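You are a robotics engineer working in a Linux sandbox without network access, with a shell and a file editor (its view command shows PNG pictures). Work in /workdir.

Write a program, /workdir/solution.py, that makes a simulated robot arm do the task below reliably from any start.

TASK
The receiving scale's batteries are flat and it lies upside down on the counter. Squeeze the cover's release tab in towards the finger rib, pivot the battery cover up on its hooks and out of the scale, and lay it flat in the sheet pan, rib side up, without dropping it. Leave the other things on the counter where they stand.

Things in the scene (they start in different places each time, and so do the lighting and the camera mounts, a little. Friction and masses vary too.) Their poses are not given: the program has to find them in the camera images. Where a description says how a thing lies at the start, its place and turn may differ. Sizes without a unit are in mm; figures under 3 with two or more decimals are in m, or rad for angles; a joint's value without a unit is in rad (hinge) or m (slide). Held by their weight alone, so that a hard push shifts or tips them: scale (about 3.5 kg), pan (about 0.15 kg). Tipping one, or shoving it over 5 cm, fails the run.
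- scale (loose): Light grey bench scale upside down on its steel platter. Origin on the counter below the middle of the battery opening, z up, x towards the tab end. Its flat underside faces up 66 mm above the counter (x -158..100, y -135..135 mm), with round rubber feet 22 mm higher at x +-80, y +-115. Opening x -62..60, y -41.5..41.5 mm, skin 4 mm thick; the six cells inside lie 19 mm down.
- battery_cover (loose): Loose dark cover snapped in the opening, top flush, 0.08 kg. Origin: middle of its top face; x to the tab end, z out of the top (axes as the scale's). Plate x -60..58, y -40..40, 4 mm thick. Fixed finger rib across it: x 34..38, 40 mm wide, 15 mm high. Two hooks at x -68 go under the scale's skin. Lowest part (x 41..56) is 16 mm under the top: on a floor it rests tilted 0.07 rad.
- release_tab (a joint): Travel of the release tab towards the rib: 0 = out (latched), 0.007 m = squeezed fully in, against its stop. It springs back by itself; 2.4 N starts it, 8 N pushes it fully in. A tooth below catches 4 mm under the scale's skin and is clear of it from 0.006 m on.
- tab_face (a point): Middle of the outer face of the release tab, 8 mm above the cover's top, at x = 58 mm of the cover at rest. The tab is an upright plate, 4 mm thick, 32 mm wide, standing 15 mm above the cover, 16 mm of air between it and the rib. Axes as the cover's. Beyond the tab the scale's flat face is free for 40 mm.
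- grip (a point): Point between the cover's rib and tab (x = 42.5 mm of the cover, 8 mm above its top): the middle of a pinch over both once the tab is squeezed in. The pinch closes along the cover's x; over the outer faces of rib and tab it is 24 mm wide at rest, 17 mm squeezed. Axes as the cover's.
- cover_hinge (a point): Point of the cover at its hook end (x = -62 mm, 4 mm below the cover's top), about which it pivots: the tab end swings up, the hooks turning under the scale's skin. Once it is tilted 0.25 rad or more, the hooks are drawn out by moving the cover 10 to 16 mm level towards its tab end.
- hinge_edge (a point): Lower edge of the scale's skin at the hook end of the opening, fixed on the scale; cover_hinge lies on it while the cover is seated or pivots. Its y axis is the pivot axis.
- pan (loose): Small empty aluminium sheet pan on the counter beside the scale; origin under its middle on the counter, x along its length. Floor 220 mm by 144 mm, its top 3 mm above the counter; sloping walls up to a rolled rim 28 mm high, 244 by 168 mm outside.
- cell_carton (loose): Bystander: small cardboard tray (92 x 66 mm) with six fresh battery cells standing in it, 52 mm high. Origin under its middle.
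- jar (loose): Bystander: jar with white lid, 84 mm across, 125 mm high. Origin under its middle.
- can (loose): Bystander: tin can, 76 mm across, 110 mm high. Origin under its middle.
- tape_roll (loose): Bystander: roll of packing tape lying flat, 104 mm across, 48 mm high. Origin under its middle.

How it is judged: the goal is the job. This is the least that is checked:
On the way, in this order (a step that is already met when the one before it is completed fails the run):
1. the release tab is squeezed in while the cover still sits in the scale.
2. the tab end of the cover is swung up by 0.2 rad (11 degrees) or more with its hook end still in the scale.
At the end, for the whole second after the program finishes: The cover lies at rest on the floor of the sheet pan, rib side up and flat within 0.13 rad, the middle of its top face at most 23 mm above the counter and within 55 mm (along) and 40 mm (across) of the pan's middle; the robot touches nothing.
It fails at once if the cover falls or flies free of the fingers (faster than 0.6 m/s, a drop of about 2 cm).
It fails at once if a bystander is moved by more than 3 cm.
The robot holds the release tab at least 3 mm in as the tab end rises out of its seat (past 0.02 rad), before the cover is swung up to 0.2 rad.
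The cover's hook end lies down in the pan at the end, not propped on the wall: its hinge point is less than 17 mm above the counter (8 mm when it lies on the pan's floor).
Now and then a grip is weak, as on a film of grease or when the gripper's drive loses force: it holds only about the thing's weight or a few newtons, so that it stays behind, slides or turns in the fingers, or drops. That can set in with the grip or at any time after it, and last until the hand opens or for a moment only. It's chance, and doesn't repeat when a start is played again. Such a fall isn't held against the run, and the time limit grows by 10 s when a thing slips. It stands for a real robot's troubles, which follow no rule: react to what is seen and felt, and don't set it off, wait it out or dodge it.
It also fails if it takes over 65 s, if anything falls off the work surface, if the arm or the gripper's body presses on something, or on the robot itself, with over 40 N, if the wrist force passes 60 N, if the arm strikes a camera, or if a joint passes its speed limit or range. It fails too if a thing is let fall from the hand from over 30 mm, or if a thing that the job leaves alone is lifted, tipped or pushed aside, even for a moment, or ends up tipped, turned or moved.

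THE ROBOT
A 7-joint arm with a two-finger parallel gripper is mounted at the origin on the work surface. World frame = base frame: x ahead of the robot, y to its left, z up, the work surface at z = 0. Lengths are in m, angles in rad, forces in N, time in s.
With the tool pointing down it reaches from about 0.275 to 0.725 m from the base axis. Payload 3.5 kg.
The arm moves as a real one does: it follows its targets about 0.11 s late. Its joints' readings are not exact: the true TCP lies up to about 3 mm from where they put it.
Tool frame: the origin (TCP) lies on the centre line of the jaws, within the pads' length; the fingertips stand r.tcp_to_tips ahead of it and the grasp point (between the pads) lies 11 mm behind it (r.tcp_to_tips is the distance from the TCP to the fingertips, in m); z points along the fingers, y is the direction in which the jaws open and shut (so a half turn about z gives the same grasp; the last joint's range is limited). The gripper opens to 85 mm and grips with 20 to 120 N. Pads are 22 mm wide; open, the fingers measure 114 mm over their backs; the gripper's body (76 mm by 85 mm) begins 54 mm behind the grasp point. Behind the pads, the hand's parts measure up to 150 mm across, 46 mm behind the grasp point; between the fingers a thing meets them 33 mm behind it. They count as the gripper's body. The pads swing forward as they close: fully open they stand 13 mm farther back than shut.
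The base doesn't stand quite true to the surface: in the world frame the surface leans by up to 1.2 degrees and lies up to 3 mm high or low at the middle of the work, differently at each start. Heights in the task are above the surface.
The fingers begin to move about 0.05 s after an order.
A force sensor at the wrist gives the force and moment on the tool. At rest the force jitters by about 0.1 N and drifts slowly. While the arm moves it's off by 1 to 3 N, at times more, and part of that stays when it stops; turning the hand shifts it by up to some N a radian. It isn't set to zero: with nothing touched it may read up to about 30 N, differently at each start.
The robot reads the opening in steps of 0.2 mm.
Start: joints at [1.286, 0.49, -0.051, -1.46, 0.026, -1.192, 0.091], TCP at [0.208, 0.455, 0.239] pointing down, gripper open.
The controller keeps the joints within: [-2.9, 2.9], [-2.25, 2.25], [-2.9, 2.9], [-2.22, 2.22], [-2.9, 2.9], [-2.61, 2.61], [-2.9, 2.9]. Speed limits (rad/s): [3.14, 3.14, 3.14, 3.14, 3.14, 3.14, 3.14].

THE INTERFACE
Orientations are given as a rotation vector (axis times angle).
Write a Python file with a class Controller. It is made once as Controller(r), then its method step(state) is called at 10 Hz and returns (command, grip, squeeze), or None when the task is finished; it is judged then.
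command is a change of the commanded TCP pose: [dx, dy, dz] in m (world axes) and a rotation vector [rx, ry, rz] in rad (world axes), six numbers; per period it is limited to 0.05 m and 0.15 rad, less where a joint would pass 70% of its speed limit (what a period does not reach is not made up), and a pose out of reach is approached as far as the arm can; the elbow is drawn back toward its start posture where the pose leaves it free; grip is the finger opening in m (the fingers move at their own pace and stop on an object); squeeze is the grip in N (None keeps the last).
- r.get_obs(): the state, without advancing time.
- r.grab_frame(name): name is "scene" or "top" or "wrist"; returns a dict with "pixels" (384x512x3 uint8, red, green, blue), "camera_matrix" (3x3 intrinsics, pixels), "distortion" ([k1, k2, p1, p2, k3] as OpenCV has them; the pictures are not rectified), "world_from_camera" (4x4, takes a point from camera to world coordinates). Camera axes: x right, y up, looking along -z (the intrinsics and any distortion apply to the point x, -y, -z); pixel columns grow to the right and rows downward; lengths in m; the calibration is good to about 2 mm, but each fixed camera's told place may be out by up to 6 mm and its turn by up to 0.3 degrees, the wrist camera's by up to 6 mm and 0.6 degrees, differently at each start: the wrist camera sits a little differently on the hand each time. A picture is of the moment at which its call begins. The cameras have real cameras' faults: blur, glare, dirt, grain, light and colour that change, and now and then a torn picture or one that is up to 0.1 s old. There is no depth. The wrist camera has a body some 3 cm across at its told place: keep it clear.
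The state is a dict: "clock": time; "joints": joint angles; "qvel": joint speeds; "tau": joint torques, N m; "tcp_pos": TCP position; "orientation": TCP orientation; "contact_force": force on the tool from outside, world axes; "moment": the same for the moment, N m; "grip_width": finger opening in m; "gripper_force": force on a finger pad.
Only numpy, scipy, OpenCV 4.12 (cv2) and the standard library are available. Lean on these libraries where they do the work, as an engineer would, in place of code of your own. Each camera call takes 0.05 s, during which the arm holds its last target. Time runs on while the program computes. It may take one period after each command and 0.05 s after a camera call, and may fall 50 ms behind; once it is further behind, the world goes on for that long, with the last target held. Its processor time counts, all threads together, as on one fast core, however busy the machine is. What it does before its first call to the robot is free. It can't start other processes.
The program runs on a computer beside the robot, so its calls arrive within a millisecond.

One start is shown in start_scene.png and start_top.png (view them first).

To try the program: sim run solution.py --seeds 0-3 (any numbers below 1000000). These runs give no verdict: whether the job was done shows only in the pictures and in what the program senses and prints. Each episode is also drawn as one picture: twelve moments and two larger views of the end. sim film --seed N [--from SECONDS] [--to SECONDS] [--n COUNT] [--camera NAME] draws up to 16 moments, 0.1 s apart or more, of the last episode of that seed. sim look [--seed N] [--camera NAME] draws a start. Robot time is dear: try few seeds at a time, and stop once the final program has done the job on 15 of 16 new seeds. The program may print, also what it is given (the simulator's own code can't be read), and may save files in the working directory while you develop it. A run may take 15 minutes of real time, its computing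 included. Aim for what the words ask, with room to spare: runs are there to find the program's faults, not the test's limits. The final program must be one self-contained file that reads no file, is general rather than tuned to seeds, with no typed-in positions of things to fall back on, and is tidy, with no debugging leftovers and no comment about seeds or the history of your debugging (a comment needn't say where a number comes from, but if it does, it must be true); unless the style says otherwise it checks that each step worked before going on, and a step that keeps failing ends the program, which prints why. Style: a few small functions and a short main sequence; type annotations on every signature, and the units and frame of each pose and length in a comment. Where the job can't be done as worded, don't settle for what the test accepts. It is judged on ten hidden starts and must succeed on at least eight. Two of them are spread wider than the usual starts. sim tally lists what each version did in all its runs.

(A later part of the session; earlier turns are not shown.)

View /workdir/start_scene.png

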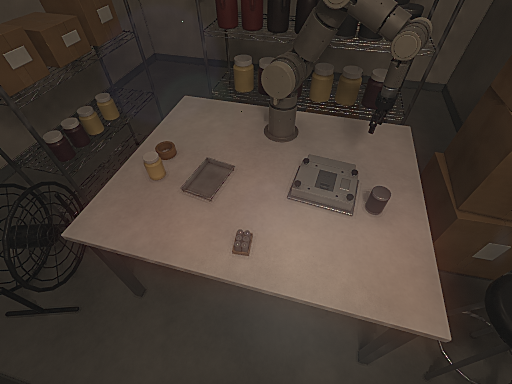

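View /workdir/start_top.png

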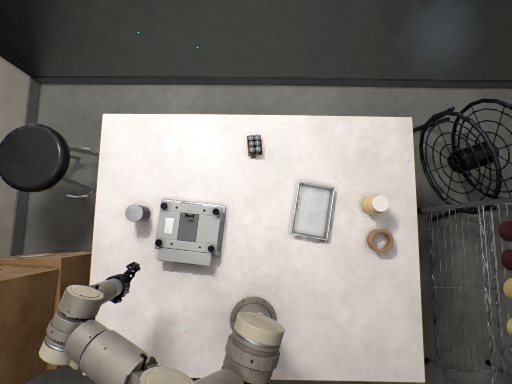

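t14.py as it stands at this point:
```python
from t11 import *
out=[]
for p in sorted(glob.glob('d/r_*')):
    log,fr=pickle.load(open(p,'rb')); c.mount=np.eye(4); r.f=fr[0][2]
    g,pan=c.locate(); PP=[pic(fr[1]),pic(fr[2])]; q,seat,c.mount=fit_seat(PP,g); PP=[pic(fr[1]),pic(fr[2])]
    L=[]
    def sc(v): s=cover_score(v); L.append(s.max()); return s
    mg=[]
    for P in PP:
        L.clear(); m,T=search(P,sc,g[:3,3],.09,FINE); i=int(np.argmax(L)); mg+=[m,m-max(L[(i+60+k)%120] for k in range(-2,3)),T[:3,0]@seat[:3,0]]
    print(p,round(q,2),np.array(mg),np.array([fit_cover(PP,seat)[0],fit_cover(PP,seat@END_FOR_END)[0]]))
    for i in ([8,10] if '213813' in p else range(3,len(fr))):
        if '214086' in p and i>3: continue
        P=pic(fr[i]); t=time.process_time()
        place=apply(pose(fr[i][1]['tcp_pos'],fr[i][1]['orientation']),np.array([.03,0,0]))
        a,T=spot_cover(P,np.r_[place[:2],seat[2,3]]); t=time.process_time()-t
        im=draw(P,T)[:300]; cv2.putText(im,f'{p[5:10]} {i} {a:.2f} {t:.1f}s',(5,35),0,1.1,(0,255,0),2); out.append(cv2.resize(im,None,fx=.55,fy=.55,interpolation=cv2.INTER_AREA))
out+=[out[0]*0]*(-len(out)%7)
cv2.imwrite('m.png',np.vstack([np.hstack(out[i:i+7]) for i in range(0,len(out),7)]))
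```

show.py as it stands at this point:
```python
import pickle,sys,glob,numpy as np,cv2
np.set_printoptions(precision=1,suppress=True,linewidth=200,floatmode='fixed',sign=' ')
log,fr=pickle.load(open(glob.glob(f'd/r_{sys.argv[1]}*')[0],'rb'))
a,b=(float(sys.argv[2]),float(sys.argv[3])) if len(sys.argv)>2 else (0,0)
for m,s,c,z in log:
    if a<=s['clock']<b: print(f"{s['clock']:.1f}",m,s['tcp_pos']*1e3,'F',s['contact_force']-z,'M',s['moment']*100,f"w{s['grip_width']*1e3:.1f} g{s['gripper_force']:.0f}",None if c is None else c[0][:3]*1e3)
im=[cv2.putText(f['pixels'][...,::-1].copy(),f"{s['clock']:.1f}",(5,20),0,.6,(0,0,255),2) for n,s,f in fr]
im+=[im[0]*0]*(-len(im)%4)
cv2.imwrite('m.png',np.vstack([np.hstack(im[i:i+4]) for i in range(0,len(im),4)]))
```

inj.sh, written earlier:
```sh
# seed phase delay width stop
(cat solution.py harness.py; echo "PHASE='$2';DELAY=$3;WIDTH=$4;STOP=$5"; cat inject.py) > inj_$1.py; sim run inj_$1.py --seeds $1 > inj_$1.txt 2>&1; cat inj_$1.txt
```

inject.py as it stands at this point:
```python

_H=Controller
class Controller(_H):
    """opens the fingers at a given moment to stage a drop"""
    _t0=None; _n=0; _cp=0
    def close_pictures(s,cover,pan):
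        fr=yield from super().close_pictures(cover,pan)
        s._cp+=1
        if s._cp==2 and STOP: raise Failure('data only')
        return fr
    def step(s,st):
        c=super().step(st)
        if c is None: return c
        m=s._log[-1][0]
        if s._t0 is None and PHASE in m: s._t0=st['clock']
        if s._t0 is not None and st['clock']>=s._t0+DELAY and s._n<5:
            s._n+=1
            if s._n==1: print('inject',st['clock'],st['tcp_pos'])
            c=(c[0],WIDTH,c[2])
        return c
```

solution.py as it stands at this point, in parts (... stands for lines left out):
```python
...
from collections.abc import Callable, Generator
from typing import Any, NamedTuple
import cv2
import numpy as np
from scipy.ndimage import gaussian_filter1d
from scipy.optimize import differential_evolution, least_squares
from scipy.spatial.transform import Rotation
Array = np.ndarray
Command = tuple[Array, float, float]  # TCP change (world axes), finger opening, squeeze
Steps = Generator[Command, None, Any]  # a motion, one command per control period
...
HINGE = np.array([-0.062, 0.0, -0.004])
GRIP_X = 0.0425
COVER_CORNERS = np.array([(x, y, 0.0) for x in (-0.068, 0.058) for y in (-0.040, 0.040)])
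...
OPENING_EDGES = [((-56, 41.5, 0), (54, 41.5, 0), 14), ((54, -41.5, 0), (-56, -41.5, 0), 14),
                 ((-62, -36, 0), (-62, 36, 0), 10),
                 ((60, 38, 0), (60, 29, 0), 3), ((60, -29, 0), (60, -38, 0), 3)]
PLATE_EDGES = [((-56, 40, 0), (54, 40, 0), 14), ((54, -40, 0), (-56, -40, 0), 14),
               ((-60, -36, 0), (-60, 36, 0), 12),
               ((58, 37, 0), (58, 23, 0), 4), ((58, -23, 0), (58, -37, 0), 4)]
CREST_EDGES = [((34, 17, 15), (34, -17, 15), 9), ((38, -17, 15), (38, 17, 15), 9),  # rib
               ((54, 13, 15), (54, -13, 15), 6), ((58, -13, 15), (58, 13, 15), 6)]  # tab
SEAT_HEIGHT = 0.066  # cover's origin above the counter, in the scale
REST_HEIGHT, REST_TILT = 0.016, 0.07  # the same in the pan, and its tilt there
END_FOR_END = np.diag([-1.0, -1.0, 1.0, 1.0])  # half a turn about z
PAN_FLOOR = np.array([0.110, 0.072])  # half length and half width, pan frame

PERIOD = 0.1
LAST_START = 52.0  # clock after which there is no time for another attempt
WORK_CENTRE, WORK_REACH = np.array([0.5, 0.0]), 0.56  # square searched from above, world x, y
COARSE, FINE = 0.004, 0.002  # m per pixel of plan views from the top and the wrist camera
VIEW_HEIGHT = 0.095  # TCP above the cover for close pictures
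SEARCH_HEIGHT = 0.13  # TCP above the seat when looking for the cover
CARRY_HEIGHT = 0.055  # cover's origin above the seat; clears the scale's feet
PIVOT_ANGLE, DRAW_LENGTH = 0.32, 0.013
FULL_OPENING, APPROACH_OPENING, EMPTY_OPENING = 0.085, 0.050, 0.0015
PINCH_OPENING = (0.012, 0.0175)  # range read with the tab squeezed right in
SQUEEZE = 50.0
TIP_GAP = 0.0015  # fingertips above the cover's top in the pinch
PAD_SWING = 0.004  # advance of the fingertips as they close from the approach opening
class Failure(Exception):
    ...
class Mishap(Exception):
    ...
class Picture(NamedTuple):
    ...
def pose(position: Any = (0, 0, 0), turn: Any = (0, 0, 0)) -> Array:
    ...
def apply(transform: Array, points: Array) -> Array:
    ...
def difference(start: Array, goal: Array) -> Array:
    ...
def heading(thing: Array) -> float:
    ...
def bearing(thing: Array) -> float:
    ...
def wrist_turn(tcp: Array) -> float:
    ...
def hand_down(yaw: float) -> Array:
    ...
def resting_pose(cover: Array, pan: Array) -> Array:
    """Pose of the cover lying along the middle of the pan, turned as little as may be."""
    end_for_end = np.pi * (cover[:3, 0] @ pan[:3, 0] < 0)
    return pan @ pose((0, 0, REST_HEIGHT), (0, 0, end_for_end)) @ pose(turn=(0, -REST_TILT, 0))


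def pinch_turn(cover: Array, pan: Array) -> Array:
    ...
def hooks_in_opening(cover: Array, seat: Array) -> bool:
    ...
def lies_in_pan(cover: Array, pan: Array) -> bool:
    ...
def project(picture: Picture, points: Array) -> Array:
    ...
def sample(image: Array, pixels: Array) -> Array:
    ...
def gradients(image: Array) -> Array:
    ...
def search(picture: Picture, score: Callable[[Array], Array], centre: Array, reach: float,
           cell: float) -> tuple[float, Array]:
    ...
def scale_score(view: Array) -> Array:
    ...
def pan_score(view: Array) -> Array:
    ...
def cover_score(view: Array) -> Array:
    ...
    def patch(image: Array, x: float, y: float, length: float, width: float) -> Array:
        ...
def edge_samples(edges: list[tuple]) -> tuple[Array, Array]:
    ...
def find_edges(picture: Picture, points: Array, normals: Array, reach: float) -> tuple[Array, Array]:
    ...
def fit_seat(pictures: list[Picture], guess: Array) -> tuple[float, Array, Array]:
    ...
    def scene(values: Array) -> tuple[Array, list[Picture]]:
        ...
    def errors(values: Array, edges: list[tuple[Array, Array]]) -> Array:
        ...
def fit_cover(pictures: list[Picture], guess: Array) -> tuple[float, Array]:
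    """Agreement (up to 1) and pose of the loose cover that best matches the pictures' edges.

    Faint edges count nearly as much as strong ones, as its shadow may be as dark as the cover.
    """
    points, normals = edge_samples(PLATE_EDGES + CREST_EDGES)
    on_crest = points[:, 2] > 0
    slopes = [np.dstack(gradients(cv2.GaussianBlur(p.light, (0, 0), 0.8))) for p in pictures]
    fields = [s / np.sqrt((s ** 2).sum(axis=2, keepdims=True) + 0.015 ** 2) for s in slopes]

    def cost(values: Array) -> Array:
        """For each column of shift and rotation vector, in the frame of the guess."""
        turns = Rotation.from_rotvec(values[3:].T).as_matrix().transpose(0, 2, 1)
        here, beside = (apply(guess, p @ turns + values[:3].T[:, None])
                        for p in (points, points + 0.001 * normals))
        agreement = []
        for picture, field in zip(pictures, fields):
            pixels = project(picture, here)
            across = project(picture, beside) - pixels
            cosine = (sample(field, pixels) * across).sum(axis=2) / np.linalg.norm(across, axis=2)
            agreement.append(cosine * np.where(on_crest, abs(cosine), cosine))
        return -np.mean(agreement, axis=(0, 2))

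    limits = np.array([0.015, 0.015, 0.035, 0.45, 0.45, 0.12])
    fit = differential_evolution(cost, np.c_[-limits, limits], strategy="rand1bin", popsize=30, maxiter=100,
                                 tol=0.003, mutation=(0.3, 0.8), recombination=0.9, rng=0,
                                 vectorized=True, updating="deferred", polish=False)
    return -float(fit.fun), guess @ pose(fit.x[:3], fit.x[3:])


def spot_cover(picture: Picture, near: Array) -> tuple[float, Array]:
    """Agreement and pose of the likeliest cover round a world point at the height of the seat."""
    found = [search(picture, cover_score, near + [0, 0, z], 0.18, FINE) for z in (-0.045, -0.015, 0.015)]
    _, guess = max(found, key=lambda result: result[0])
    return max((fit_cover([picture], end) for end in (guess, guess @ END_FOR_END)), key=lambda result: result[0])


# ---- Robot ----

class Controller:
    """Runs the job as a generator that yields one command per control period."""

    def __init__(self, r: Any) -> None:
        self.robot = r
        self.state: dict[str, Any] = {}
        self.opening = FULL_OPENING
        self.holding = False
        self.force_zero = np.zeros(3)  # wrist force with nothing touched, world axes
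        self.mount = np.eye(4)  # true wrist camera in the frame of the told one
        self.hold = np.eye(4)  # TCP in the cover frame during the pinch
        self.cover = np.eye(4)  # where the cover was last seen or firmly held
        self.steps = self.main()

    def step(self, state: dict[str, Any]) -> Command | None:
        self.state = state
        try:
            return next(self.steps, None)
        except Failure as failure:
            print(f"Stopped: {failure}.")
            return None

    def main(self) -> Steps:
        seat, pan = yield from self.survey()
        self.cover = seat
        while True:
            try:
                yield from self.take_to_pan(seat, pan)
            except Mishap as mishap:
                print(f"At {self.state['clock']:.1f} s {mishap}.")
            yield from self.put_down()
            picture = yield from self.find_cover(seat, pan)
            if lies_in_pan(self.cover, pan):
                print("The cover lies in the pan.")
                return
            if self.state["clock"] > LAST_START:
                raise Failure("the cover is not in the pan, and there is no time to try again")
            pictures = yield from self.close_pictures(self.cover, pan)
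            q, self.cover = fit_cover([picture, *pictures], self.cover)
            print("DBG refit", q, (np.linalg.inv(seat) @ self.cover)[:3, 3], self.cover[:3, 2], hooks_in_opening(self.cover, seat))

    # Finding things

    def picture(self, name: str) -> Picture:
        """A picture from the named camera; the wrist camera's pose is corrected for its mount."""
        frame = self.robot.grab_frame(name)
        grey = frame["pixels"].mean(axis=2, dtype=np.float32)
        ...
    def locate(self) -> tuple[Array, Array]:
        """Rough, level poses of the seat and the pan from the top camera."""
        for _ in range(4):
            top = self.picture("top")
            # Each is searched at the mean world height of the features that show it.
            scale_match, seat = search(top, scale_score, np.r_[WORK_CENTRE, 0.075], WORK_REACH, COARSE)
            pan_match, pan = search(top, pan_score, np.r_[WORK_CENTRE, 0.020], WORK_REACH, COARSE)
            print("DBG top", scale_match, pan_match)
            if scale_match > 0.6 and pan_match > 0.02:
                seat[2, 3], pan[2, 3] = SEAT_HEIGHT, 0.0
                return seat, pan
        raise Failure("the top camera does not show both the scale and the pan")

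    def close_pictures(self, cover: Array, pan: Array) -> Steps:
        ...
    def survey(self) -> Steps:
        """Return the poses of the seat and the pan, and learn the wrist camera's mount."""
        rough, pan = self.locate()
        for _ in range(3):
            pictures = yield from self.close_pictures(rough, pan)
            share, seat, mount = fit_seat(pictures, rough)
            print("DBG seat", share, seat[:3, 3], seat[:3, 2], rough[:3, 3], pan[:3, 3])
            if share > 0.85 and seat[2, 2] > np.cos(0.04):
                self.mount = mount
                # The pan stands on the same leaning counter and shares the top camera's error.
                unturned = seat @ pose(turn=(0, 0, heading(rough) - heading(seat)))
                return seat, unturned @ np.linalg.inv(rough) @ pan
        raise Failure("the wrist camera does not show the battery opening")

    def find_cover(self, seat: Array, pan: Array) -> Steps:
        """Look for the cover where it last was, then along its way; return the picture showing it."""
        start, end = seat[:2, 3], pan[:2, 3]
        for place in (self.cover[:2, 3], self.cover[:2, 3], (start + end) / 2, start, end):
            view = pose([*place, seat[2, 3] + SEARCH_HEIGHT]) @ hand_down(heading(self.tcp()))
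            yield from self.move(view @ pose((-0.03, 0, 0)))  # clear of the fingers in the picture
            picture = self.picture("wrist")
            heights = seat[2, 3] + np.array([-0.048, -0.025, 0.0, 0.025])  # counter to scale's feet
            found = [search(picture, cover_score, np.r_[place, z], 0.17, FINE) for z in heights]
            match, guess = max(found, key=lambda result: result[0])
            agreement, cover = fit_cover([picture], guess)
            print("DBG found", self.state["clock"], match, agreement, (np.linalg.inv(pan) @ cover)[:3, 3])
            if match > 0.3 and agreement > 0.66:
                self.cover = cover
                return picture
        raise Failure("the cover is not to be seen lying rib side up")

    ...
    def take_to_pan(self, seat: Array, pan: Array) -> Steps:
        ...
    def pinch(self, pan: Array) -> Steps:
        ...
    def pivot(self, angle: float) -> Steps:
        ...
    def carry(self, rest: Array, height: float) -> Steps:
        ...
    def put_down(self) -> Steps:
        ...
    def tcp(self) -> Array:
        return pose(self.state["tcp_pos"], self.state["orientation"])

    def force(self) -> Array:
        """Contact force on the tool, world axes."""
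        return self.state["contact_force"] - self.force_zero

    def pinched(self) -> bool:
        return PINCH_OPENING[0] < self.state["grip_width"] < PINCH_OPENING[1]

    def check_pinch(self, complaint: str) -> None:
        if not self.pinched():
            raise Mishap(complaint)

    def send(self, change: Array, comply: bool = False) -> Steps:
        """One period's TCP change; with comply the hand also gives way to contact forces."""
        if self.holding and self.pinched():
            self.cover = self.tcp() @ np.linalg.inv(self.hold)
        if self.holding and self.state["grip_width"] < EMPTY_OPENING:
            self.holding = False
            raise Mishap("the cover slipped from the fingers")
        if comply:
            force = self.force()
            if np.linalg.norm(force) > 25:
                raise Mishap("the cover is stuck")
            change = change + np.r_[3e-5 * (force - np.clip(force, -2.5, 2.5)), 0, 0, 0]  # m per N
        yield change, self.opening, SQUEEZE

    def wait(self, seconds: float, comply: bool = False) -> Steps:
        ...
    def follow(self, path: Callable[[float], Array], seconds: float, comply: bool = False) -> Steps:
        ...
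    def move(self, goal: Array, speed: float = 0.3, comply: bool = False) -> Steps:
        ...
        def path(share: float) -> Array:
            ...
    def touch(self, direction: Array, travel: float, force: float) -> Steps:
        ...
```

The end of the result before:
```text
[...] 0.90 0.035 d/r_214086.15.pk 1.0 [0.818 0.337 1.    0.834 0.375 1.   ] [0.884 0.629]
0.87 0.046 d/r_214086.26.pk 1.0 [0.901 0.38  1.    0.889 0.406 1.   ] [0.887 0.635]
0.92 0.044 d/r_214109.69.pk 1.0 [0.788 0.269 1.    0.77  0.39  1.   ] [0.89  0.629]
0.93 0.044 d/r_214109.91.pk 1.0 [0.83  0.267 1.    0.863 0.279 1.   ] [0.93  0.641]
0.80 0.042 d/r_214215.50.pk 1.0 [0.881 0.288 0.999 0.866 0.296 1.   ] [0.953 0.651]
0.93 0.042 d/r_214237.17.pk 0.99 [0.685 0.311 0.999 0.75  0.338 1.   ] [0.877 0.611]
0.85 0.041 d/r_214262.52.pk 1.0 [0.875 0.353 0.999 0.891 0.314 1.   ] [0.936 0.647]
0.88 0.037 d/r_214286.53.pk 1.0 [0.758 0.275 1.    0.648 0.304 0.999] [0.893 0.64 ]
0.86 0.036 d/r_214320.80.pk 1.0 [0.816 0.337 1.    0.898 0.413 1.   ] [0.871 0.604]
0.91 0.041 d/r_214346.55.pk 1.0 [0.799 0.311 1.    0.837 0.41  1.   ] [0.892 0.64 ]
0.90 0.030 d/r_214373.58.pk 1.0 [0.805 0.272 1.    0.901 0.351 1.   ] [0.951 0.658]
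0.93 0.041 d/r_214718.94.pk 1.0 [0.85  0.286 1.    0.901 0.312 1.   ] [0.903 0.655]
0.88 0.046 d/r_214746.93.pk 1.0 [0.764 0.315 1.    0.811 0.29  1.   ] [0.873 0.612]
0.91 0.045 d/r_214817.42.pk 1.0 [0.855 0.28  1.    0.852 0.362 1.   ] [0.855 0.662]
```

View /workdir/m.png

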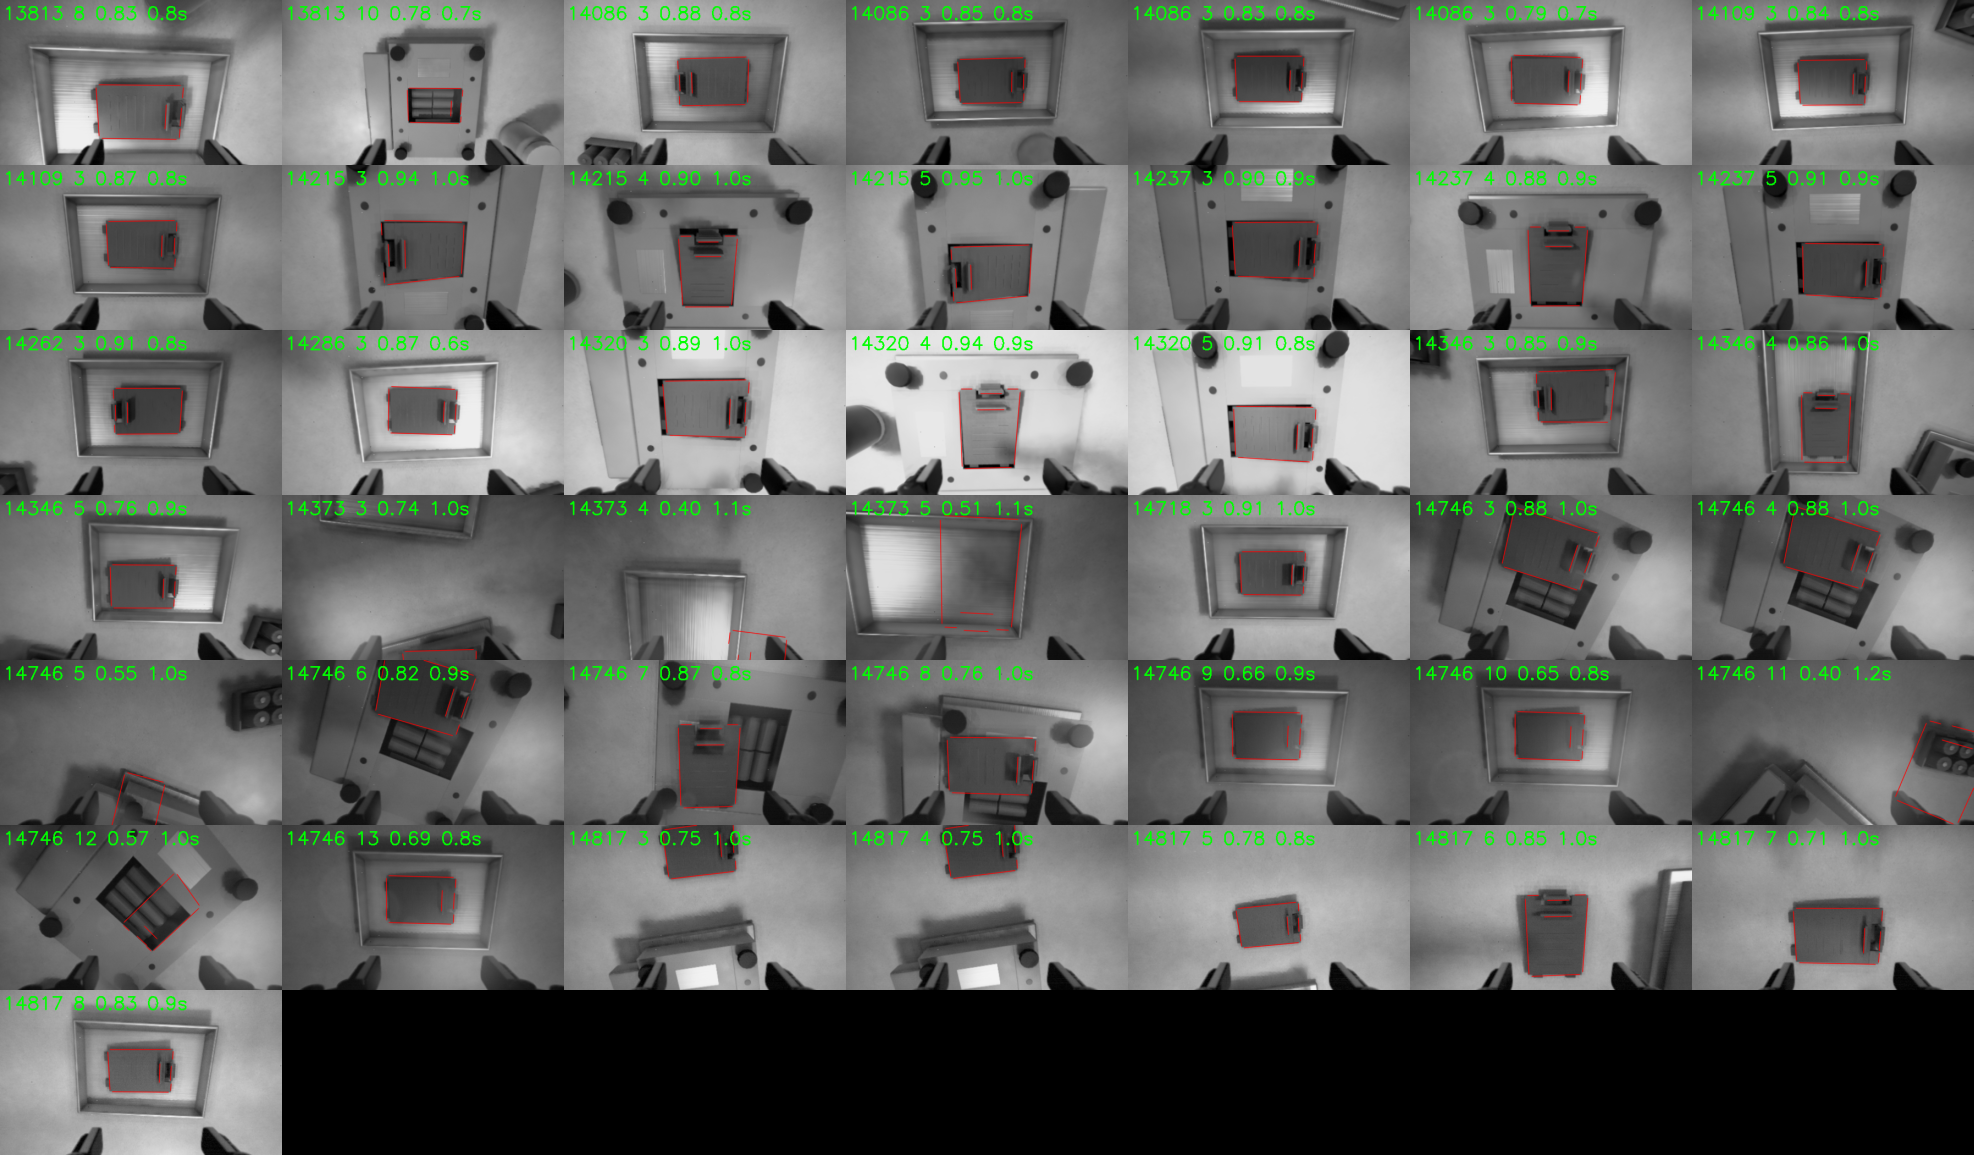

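```bash
cd /workdir; python3 - <<'E'
s=open('solution.py').read()
def rep(a,b):
    global s
    assert s.count(a)==1,a
    s=s.replace(a,b)
rep('''SEAT_HEIGHT = 0.066''','''PLAIN_LINE = [((-50, -30, 0), (-10, 30, 0), 12), ((-10, -30, 0), (20, 30, 0), 12)]
SEAT_HEIGHT = 0.066''')
rep('''PLAIN_LINE = [((-50, -30, 0), (-10, 30, 0), 12), ((-10, -30, 0), (20, 30, 0), 12)]
''','''PLAIN_LINES = [((-45, y, 0), (15, y, 0), 2) for y in range(-30, 31, 5)]  # where the plate has no edge
''')
rep('''    points, normals = edge_samples(PLATE_EDGES + CREST_EDGES)
    on_crest = points[:, 2] > 0
''','''    points, normals = edge_samples(PLATE_EDGES + CREST_EDGES + PLAIN_LINES)
    on_crest = points[:, 2] > 0
    plain = np.arange(len(points)) >= len(points) - 2 * len(PLAIN_LINES)
    weights = np.where(plain, -0.35 / plain.sum(), 1 / (~plain).sum())  # the cells in an empty bay have edges
''')
rep('''            agreement.append(cosine * np.where(on_crest, abs(cosine), cosine))
        return -np.mean(agreement, axis=(0, 2))''','''            agreement.append((cosine * np.where(on_crest, abs(cosine), cosine)) @ weights)
        return -np.mean(agreement, axis=0)''')
rep('''            share, seat, mount = fit_seat(pictures, rough)
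''','''            _, guess = search(pictures[0], cover_score, rough[:3, 3], 0.09, FINE)  # settles which end is which
            share, seat, mount = fit_seat(pictures, guess)
''')
rep("scale_match > 0.6 and pan_match > 0.02","scale_match > 0.5 and pan_match > 0.013")
a=s.index('        start, end = seat[:2, 3], pan[:2, 3]'); b=s.index('        raise Failure("the cover is not to be seen')
s=s[:a]+'''        last, start, end = self.cover[:2, 3], seat[:2, 3], pan[:2, 3]
        turn = wrist_turn(self.tcp())
        for place in (last, last, (start + end) / 2, start, end):
            above = pose([*place, seat[2, 3] + SEARCH_HEIGHT])
            yield from self.move(above @ hand_down(bearing(above) + turn) @ pose((-0.02, 0, 0)))
            picture = self.picture("wrist")
            agreement, cover = spot_cover(picture, np.r_[place, seat[2, 3]])
            print("DBG found", self.state["clock"], agreement, (np.linalg.inv(pan) @ cover)[:3, 3])
            if agreement > 0.58:
                self.cover = cover
                return picture
            if place is last:
                turn -= np.copysign(np.pi / 2, turn)  # another side may be free of glare
'''+s[b:]
rep('''        if self.holding and self.pinched():
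            self.cover = self.tcp() @ np.linalg.inv(self.hold)
''','''        if self.holding and self.state["gripper_force"] > 1 and self.state["grip_width"] > EMPTY_OPENING:
            # A cover dropped on the move flies on for about two periods.
            self.cover = pose([*(2 * change[:2]), 0]) @ self.tcp() @ np.linalg.inv(self.hold)
''')
rep('''    def pinched(self) -> bool:
        return PINCH_OPENING[0] < self.state["grip_width"] < PINCH_OPENING[1]

''','')
rep('''        if not self.pinched():
''','''        if not PINCH_OPENING[0] < self.state["grip_width"] < PINCH_OPENING[1]:
''')
rep("# where the cover was last seen or firmly held","# where the cover was last seen or held")
rep('''    end_for_end = np.pi * (cover[:3, 0] @ pan[:3, 0] < 0)
    return pan @ pose((0, 0, REST_HEIGHT), (0, 0, end_for_end)) @ pose(turn=(0, -REST_TILT, 0))''','''    facing = pan if cover[:3, 0] @ pan[:3, 0] > 0 else pan @ END_FOR_END
    return facing @ pose((0, 0, REST_HEIGHT), (0, -REST_TILT, 0))''')
open('solution.py','w').write(s)
E
python3 t14.py| awk '/DBG/{next}1' | cut -c1-30,60-
```

View /workdir/m.png

```text
d/r_213813.82.pk 1.0 [0.869 0.[0.931 0.635]
d/r_214086.09.pk 1.0 [0.833 0.[0.863 0.613]
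d/r_214086.11.pk 0.99 [0.78  0 [0.853 0.59 ]
d/r_214086.15.pk 1.0 [0.818 0.[0.877 0.613]
d/r_214086.26.pk 1.0 [0.901 0.[0.873 0.626]
d/r_214109.69.pk 1.0 [0.788 0.[0.858 0.592]
d/r_214109.91.pk 1.0 [0.83  0.[0.924 0.617]
d/r_214215.50.pk 1.0 [0.881 0.[0.946 0.601]
d/r_214237.17.pk 0.99 [0.685 0 [0.857 0.6  ]
d/r_214262.52.pk 1.0 [0.875 0.[0.923 0.622]
d/r_214286.53.pk 1.0 [0.758 0.[0.876 0.609]
d/r_214320.80.pk 1.0 [0.816 0.[0.861 0.583]
d/r_214346.55.pk 1.0 [0.799 0.[0.885 0.611]
d/r_214373.58.pk 1.0 [0.805 0.[0.928 0.614]
d/r_214718.94.pk 1.0 [0.85  0.[0.889 0.631]
d/r_214746.93.pk 1.0 [0.764 0.[0.85  0.579]
d/r_214817.42.pk 1.0 [0.855 0.[0.828 0.622]
```

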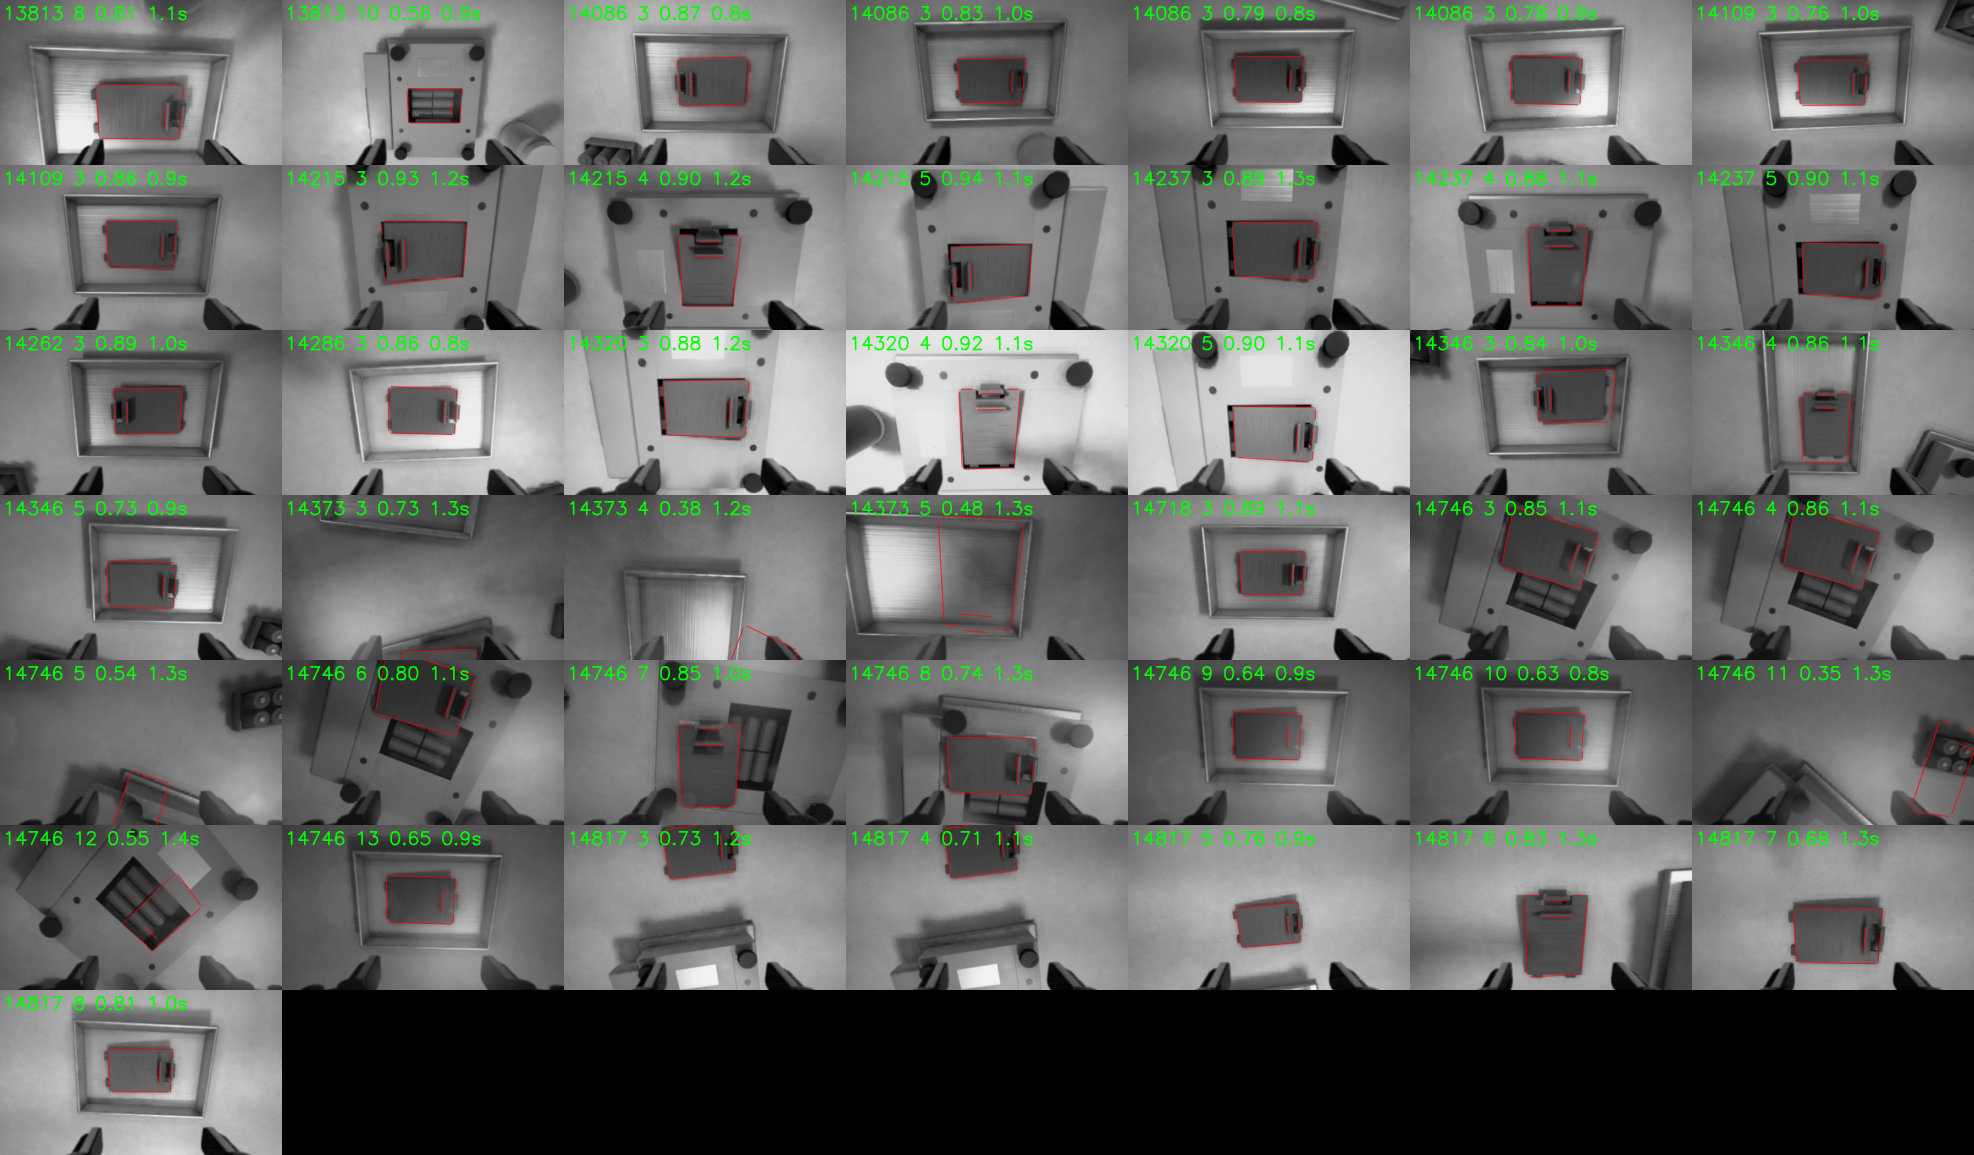

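```bash
cd /workdir; python3 - <<'E'
s=open('solution.py').read()
def rep(a,b):
    global s
    assert s.count(a)==1,a
    s=s.replace(a,b)
a=s.index('    def main(self)'); b=s.index('    # Finding things')
s=s[:a]+'''    def main(self) -> Steps:
        seat, pan = yield from self.survey()
        self.cover = seat
        while not lies_in_pan(self.cover, pan):
            if self.state["clock"] > LAST_START:
                raise Failure("the cover is not in the pan, and there is no time to try again")
            try:
                yield from self.take_to_pan(seat, pan)
            except Mishap as mishap:
                print(f"At {self.state['clock']:.1f} s {mishap}.")
            yield from self.put_down()
            self.cover = yield from self.find_cover(seat, pan)
        print("The cover lies in the pan.")

'''+s[b:]
rep('''            if agreement > 0.58:
                self.cover = cover
                return picture
''','''            if agreement > COVER_AGREEMENT and not lies_in_pan(cover, pan):  # to be taken again
                pictures = yield from self.close_pictures(cover, pan)
                agreement, cover = fit_cover([picture, *pictures], cover)
                print("DBG refit", agreement, (np.linalg.inv(seat) @ cover)[:3, 3], cover[:3, 2], hooks_in_opening(cover, seat))
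            if agreement > COVER_AGREEMENT:
                return cover
''')
rep('''"""Look for the cover where it last was, then along its way; return the picture showing it."""''','''"""Return the cover's pose, looking first where it last was and then along its way."""''')
rep("LAST_START = 52.0","LAST_START = 58.0")
rep('''VIEW_HEIGHT = 0.095''','''COVER_AGREEMENT = 0.6  # least fit that is taken for the cover
VIEW_HEIGHT = 0.095''')
open('solution.py','w').write(s)
E
sed -i 's/if s._cp==2 and STOP/if False/' inject.py
python3 show.py 214817 9.5 14 | grep -A22 'pinch/wait' | head -14
bash inj.sh 31 pivot 1.2 0.034 0; bash inj.sh 32 pivot 2.9 0.034 0;  bash inj.sh 18 carry 1.75 0.034 0
```

```text
10.6  take_to_pan/pinch/wait [ 492.5 -279.7   77.4] F [-0.1 -0.3 -0.2] M [ 15.6  80.7  61.1] w50.0 g0 [ 0.0  0.0  0.0]
10.7  take_to_pan/pinch/wait [ 492.6 -279.8   77.5] F [-0.1 -0.2 -0.5] M [ 13.9  81.1  61.2] w44.1 g0 [ 0.0  0.0  0.0]
10.8  take_to_pan/pinch/wait [ 492.7 -279.8   77.7] F [-0.1 -0.3 -0.5] M [ 13.3  80.8  61.2] w29.3 g0 [ 0.0  0.0  0.0]
10.9  take_to_pan/pinch/wait [ 492.9 -279.8   78.3] F [-4.0  2.5 10.8] M [  66.8  107.9   60.9] w15.1 g52 [-0.0  0.0  0.3]
11.0  take_to_pan/pinch/wait [ 493.0 -280.2   78.4] F [ 0.6 -0.5  1.4] M [ 11.0  59.0  62.1] w15.1 g51 [ 0.0  0.0  0.0]
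11.1  take_to_pan/pinch/wait [ 493.0 -280.1   78.4] F [ 0.6 -0.5  2.2] M [  9.9  60.6  62.6] w15.1 g51 [ 0.0  0.0  0.0]
11.2  take_to_pan/pinch/wait [ 492.8 -280.0   78.4] F [ 0.6 -0.4  1.8] M [  9.6  59.6  62.1] w15.1 g51 [ 0.0  0.0  0.0]
11.3  take_to_pan/pinch/wait [ 492.8 -280.0   78.3] F [ 0.4  0.2  5.7] M [ 21.3  68.1  61.2] w15.1 g51 [ 0.0  0.0  0.1]
11.4  take_to_pan/pinch/wait [ 492.8 -280.0   78.3] F [ 0.2  0.3  6.6] M [ 24.7  70.1  61.1] w15.1 g52 [ 0.0  0.0  0.1]
11.5  take_to_pan/pivot/follow [ 492.8 -280.0   78.3] F [ 0.5 -0.0  5.3] M [ 19.2  64.0  61.8] w15.1 g51 [-0.0 -0.0  0.3]
11.6  take_to_pan/pivot/follow [ 492.8 -280.0   78.3] F [ 0.9 -0.7  4.2] M [  4.8  56.2  61.5] w15.1 g51 [-0.1 -0.0  0.7]
11.7  take_to_pan/pivot/follow [ 492.8 -280.0   78.3] F [-1.1 -0.6  7.4] M [  1.4  99.7  61.0] w15.1 g52 [-0.2 -0.0  1.3]
11.8  take_to_pan/pivot/follow [ 493.0 -279.6   78.4] F [-0.3 -0.9  4.4] M [-7.8 87.5 62.5] w15.1 g51 [-0.2 -0.0  1.6]
11.9  take_to_pan/pivot/follow [ 492.6 -278.3   78.7] F [-0.3  0.5 -0.9] M [ 11.7  81.4  62.0] w15.1 g50 [-0.3 -0.0  1.9]
seed 31: ran (45.48 s, 2.53 s of it while the program computed)
  peaks (forces smoothed over 0.04 s; joint_speed as a share of its limit): {'wrist_N': 10.55, 'joint_speed': 0.45}
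  printed:
    log 215116.10
    DBG top 0.9176986813545227 0.03640464320778847
    DBG seat 0.9772727272727273 [0.5931 0.2243 0.0681] [-0.0059  0.0005  1.    ] [0.608  0.2267 0.066 ] [ 0.5999 -0.3155  0.    ]
    DBG touch [0.0416 0.0013 0.0067]
    inject 12.075 [0.6291 0.2249 0.1019]
    At 12.9 s the cover slipped from the fingers.
    DBG found 15.375 0.8624937190385356 [-0.0799  0.5381  0.0685]
    DBG refit 0.8553639338489617 [-0.0029  0.0017  0.0024] [-0.0697 -0.0093  0.9975] True
    DBG touch [0.042  0.0001 0.0072]
    DBG down 3.395899617036208e-05 0.019830547509763003
    DBG found 43.25 0.8606357614756062 [-0.0051 -0.0006  0.0084]
    The cover lies in the pan.
seed 31 drawn, picture: /workdir/pics/film_22_31.png
1 run
seed 32: ran (45.46 s, 7.16 s of it while the program computed)
  peaks (forces smoothed over 0.04 s; joint_speed as a share of its limit): {'wrist_N': 9.57, 'joint_speed': 0.41}
  printed:
    log 215167.35
    DBG top 0.689057469367981 0.042729295790195465
    DBG seat 1.0 [0.5781 0.2761 0.0684] [-0.0003  0.0023  1.    ] [0.5811 0.2854 0.066 ] [ 0.4695 -0.258   0.    ]
    DBG touch [0.0414 0.0007 0.0046]
    inject 13.8917 [0.6187 0.2679 0.1118]
    At 14.4 s the grip weakened as the cover came off its hooks.
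    DBG down 0.00010837348063524876 0.015300615441362866
    DBG found 19.9917 0.7169275814468693 [-0.1741 -0.5363  0.0109]
    DBG refit 0.4797752516397718 [ 0.03    0.0077 -0.0459] [-0.3358  0.4196  0.8433] False
    DBG found 26.2917 0.6250872926948737 [-0.1414 -0.5369  0.073 ]
    DBG refit 0.40923570171096846 [0.0005 0.0006 0.0009] [0.0784 0.0249 0.9966] False
    DBG found 32.7833 0.4091130124193437 [-0.1499 -0.401   0.0662]
    DBG found 35.3833 0.7071283655967731 [-0.1738 -0.5364  0.01  ]
    DBG refit 0.4784472751870408 [ 0.0307  0.0065 -0.0481] [-0.3149  0.4403  0.8408] False
    DBG found 43.1083 0.46000989758374583 [ 0.1325 -0.0157  0.0795]
    Stopped: the cover is not to be seen lying rib side up.
seed 32 drawn, picture: /workdir/pics/film_23_32.png
1 run
seed 18: ran (48.67 s, 2.72 s of it while the program computed)
  peaks (forces smoothed over 0.04 s; joint_speed as a share of its limit): {'wrist_N': 17.62, 'joint_speed': 0.4}
  printed:
    log 215229.97
    DBG top 0.8714615106582642 0.05362113565206528
    DBG seat 1.0 [0.6519 0.1398 0.0721] [-0.0046 -0.0017  1.    ] [0.6585 0.1437 0.066 ] [ 0.5672 -0.2889  0.    ]
    DBG touch [0.0421 0.0001 0.0031]
    inject 18.4083 [ 0.6592 -0.0429  0.1405]
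    At 19.2 s the cover slipped from the fingers.
    DBG found 21.9083 0.8846874024177666 [-0.0364 -0.1759  0.0089]
    DBG refit 0.8213136926765673 [ 0.0662 -0.2552 -0.0573] [-0.0882 -0.0226  0.9958] False
    DBG touch [ 0.0439 -0.0002  0.0056]
    DBG down 5.554435822089157e-05 0.02085553256704769
    DBG found 46.35 0.8854704433946378 [ 0.0059 -0.0022  0.0087]
    The cover lies in the pan.
seed 18 drawn, picture: /workdir/pics/film_24_18.png
1 run
```

```bash
cd /workdir; python3 show.py 215167 13.6 18; python3 -c "
import cv2; m=cv2.imread('m.png'); cv2.imwrite('m.png',m[:768])"; sim film --seed 32 --from 13.7 --to 18 --n 12 --camera wrist
```

View /workdir/m.png

```text
13.7  take_to_pan/move/follow [ 615.0  268.5  112.6] F [-0.5 -0.1 -0.4] M [ 34.2  18.3 -21.2] w15.1 g50 [ 2.1 -0.5  0.0]
13.8  take_to_pan/move/follow [ 616.8  268.4  112.1] F [-1.0  0.0 -1.2] M [ 35.7  18.6 -21.0] w15.1 g50 [ 1.7 -0.4  0.0]
13.9  take_to_pan/move/follow [ 618.7  267.9  111.8] F [-0.9  0.0 -0.6] M [ 35.2  18.1 -21.8] w15.1 g50 [ 1.1 -0.2  0.0]
14.0  take_to_pan/move/follow [ 620.3  267.6  111.7] F [-0.8  0.1 -0.7] M [ 36.1  24.6 -21.1] w21.0 g5 [ 0.4 -0.1  0.0]
14.1  take_to_pan/move/follow/wait [ 621.6  267.3  111.8] F [-0.5  0.2  0.3] M [ 35.2  14.3 -21.5] w33.7 g0 [ 0.0  0.0  0.0]
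14.2  take_to_pan/move/follow/wait [ 622.0  267.2  111.9] F [-0.8  0.1  0.1] M [ 36.2  14.9 -21.5] w34.0 g0 [ 0.0  0.0  0.0]
14.3  take_to_pan/move/follow/wait [ 621.9  267.3  111.8] F [-0.7  0.1  0.2] M [ 36.5  16.1 -21.7] w34.0 g0 [ 0.0  0.0  0.0]
14.4  put_down/touch [ 622.0  267.2  111.8] F [ 0.0  0.0  0.0] M [ 35.5  16.2 -21.7] w34.0 g0 [ 0.0  0.0 -0.6]
14.5  put_down/touch [ 622.0  267.3  111.7] F [-0.1  0.0 -0.1] M [ 35.7  15.2 -21.4] w28.1 g0 [ 0.0  0.0 -0.6]
14.6  put_down/touch [ 621.8  267.1  111.1] F [ 0.2 -0.2 -0.1] M [ 35.5  15.8 -21.8] w13.1 g0 [ 0.0  0.0 -0.6]
14.7  put_down/touch [ 621.8  267.2  110.4] F [ 0.1  0.1 -0.4] M [ 36.2  16.0 -21.0] w0.3 g0 [ 0.0  0.0 -0.6]
14.8  put_down/touch [ 622.3  267.2  110.0] F [ 0.3  0.3 -0.3] M [ 36.6  16.2 -21.9] w0.0 g0 [ 0.0  0.0 -0.6]
14.9  put_down/touch [ 622.6  266.9  109.6] F [-0.4 -0.0 -0.3] M [ 34.6  15.7 -22.0] w0.0 g0 [ 0.0  0.0 -0.6]
15.0  put_down/touch [ 622.6  267.4  109.1] F [ 0.0 -0.0 -0.3] M [ 35.6  16.3 -21.9] w0.0 g0 [ 0.0  0.0 -0.6]
15.1  put_down/touch [ 622.6  267.6  108.6] F [ 0.2  0.2 -0.2] M [ 36.2  16.0 -21.5] w0.0 g0 [ 0.0  0.0 -0.6]
15.2  put_down/touch [ 622.6  267.7  108.1] F [ 0.0  0.3  0.2] M [ 36.0  15.3 -21.2] w0.0 g0 [ 0.0  0.0 -0.6]
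15.3  put_down/touch [ 622.2  267.4  107.1] F [ 0.1  0.1  0.1] M [ 35.7  16.4 -21.9] w0.0 g0 [ 0.0  0.0 -0.6]
15.4  put_down/touch [ 622.1  267.4  106.5] F [ 0.2  0.2  0.0] M [ 36.2  16.6 -22.3] w0.0 g0 [ 0.0  0.0 -0.6]
15.5  put_down/touch [ 622.1  267.3  105.9] F [ 0.1  0.0  0.0] M [ 36.0  16.1 -22.0] w0.0 g0 [ 0.0  0.0 -0.6]
15.6  put_down/touch [ 622.0  267.3  105.2] F [ 0.1  0.2  0.1] M [ 35.3  16.5 -22.0] w0.0 g0 [ 0.0  0.0 -0.6]
15.7  put_down/touch [ 622.0  267.3  104.6] F [ 0.3  0.2 -0.5] M [ 35.2  16.4 -21.7] w0.0 g0 [ 0.0  0.0 -0.6]
15.8  put_down/touch [ 622.0  267.3  104.0] F [ 0.2  0.5  0.1] M [ 35.4  16.4 -22.1] w0.0 g0 [ 0.0  0.0 -0.6]
15.9  put_down/touch [ 622.0  267.3  103.4] F [ 0.0  0.0  0.3] M [ 35.6  16.3 -22.2] w0.0 g0 [ 0.0  0.0 -0.6]
16.0  put_down/touch [ 622.0  267.3  102.8] F [ 0.4  0.1 -0.2] M [ 35.5  16.0 -22.9] w0.0 g0 [ 0.0  0.0 -0.6]
16.1  put_down/touch [ 622.0  267.3  102.2] F [ 0.2 -0.0  0.1] M [ 35.2  16.3 -21.9] w0.0 g0 [ 0.0  0.0 -0.6]
16.2  put_down/touch [ 622.0  267.2  101.6] F [ 0.4 -0.0 -0.2] M [ 35.8  15.8 -22.0] w0.0 g0 [ 0.0  0.0 -0.6]
16.3  put_down/touch [ 622.0  267.2  101.0] F [ 0.3 -0.0  0.0] M [ 35.4  15.5 -21.6] w0.0 g0 [ 0.0  0.0 -0.6]
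16.4  put_down/touch [ 622.0  267.2  100.4] F [ 0.0 -0.1  0.2] M [ 35.6  16.0 -22.3] w0.0 g0 [ 0.0  0.0 -0.6]
16.5  put_down/touch [ 622.0  267.3   99.8] F [ 0.3  0.1  0.2] M [ 35.8  16.2 -21.8] w0.0 g0 [ 0.0  0.0 -0.6]
16.6  put_down/touch [ 622.0  267.2   99.2] F [ 0.1  0.1  0.1] M [ 36.3  16.4 -22.0] w0.0 g0 [ 0.0  0.0 -0.6]
16.7  put_down/touch [ 622.0  267.2   98.6] F [ 0.2  0.1 -0.2] M [ 35.9  15.6 -21.8] w0.0 g0 [ 0.0  0.0 -0.6]
16.8  put_down/touch [ 622.0  267.2   98.0] F [ 0.1  0.1  0.1] M [ 35.6  15.7 -22.0] w0.0 g0 [ 0.0  0.0 -0.6]
16.9  put_down/touch [ 622.0  267.2   97.4] F [ 0.0  0.4 -0.1] M [ 35.7  16.0 -21.9] w0.0 g0 [ 0.0  0.0 -0.6]
17.0  put_down/touch [ 622.0  267.2   96.9] F [-0.3  0.1  1.6] M [ 34.6  16.8 -23.0] w-0.0 g1 [ 0.0  0.0 -0.6]
17.1  put_down/touch [ 622.2  267.3   96.6] F [-1.5  0.2  4.4] M [ 28.0  27.6 -24.8] w-0.0 g2 [ 0.0  0.0 -0.6]
17.2  put_down/touch [ 622.4  267.3   96.4] F [-2.6 -0.0  7.5] M [ 23.8  32.4 -26.3] w-0.0 g4 [-0.0 -0.0  1.2]
17.3  put_down/touch/wait [ 622.5  267.3   96.3] F [-3.2 -0.0  9.0] M [ 22.2  30.9 -26.1] w-0.0 g5 [ 0.0  0.0  0.0]
17.4  put_down/touch/wait [ 622.5  267.3   96.2] F [-2.8 -0.3  8.9] M [ 20.6  27.9 -26.6] w-0.0 g5 [ 0.0  0.0  0.0]
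17.5  put_down/wait [ 622.5  267.3   96.3] F [-2.6 -0.2  8.9] M [ 16.4  22.8 -27.1] w-0.0 g5 [ 0.0  0.0  0.0]
17.6  put_down/wait [ 622.7  267.4   96.4] F [-0.5  0.8  7.8] M [ 55.4  18.7 -17.5] w5.1 g51 [ 0.0  0.0  0.0]
17.7  put_down/wait [ 622.6  267.4   96.4] F [-1.3  0.7  8.2] M [ 47.2  20.9 -19.1] w5.1 g49 [ 0.0  0.0  0.0]
17.8  put_down/wait [ 622.6  267.4   96.4] F [-0.7  0.9  8.0] M [ 47.8  13.6 -18.7] w5.1 g49 [ 0.0  0.0  0.0]
17.9  put_down/wait [ 622.6  267.4   96.4] F [-0.4  0.6  7.6] M [ 43.9   7.8 -19.2] w5.1 g49 [ 0.0  0.0  0.0]
18.0  put_down/move/follow [ 622.6  267.4   96.4] F [-0.1  0.5  7.2] M [ 44.5   4.7 -17.9] w5.1 g49 [-0.5  0.1  1.4]
picture: /workdir/pics/part_0_32.png
```

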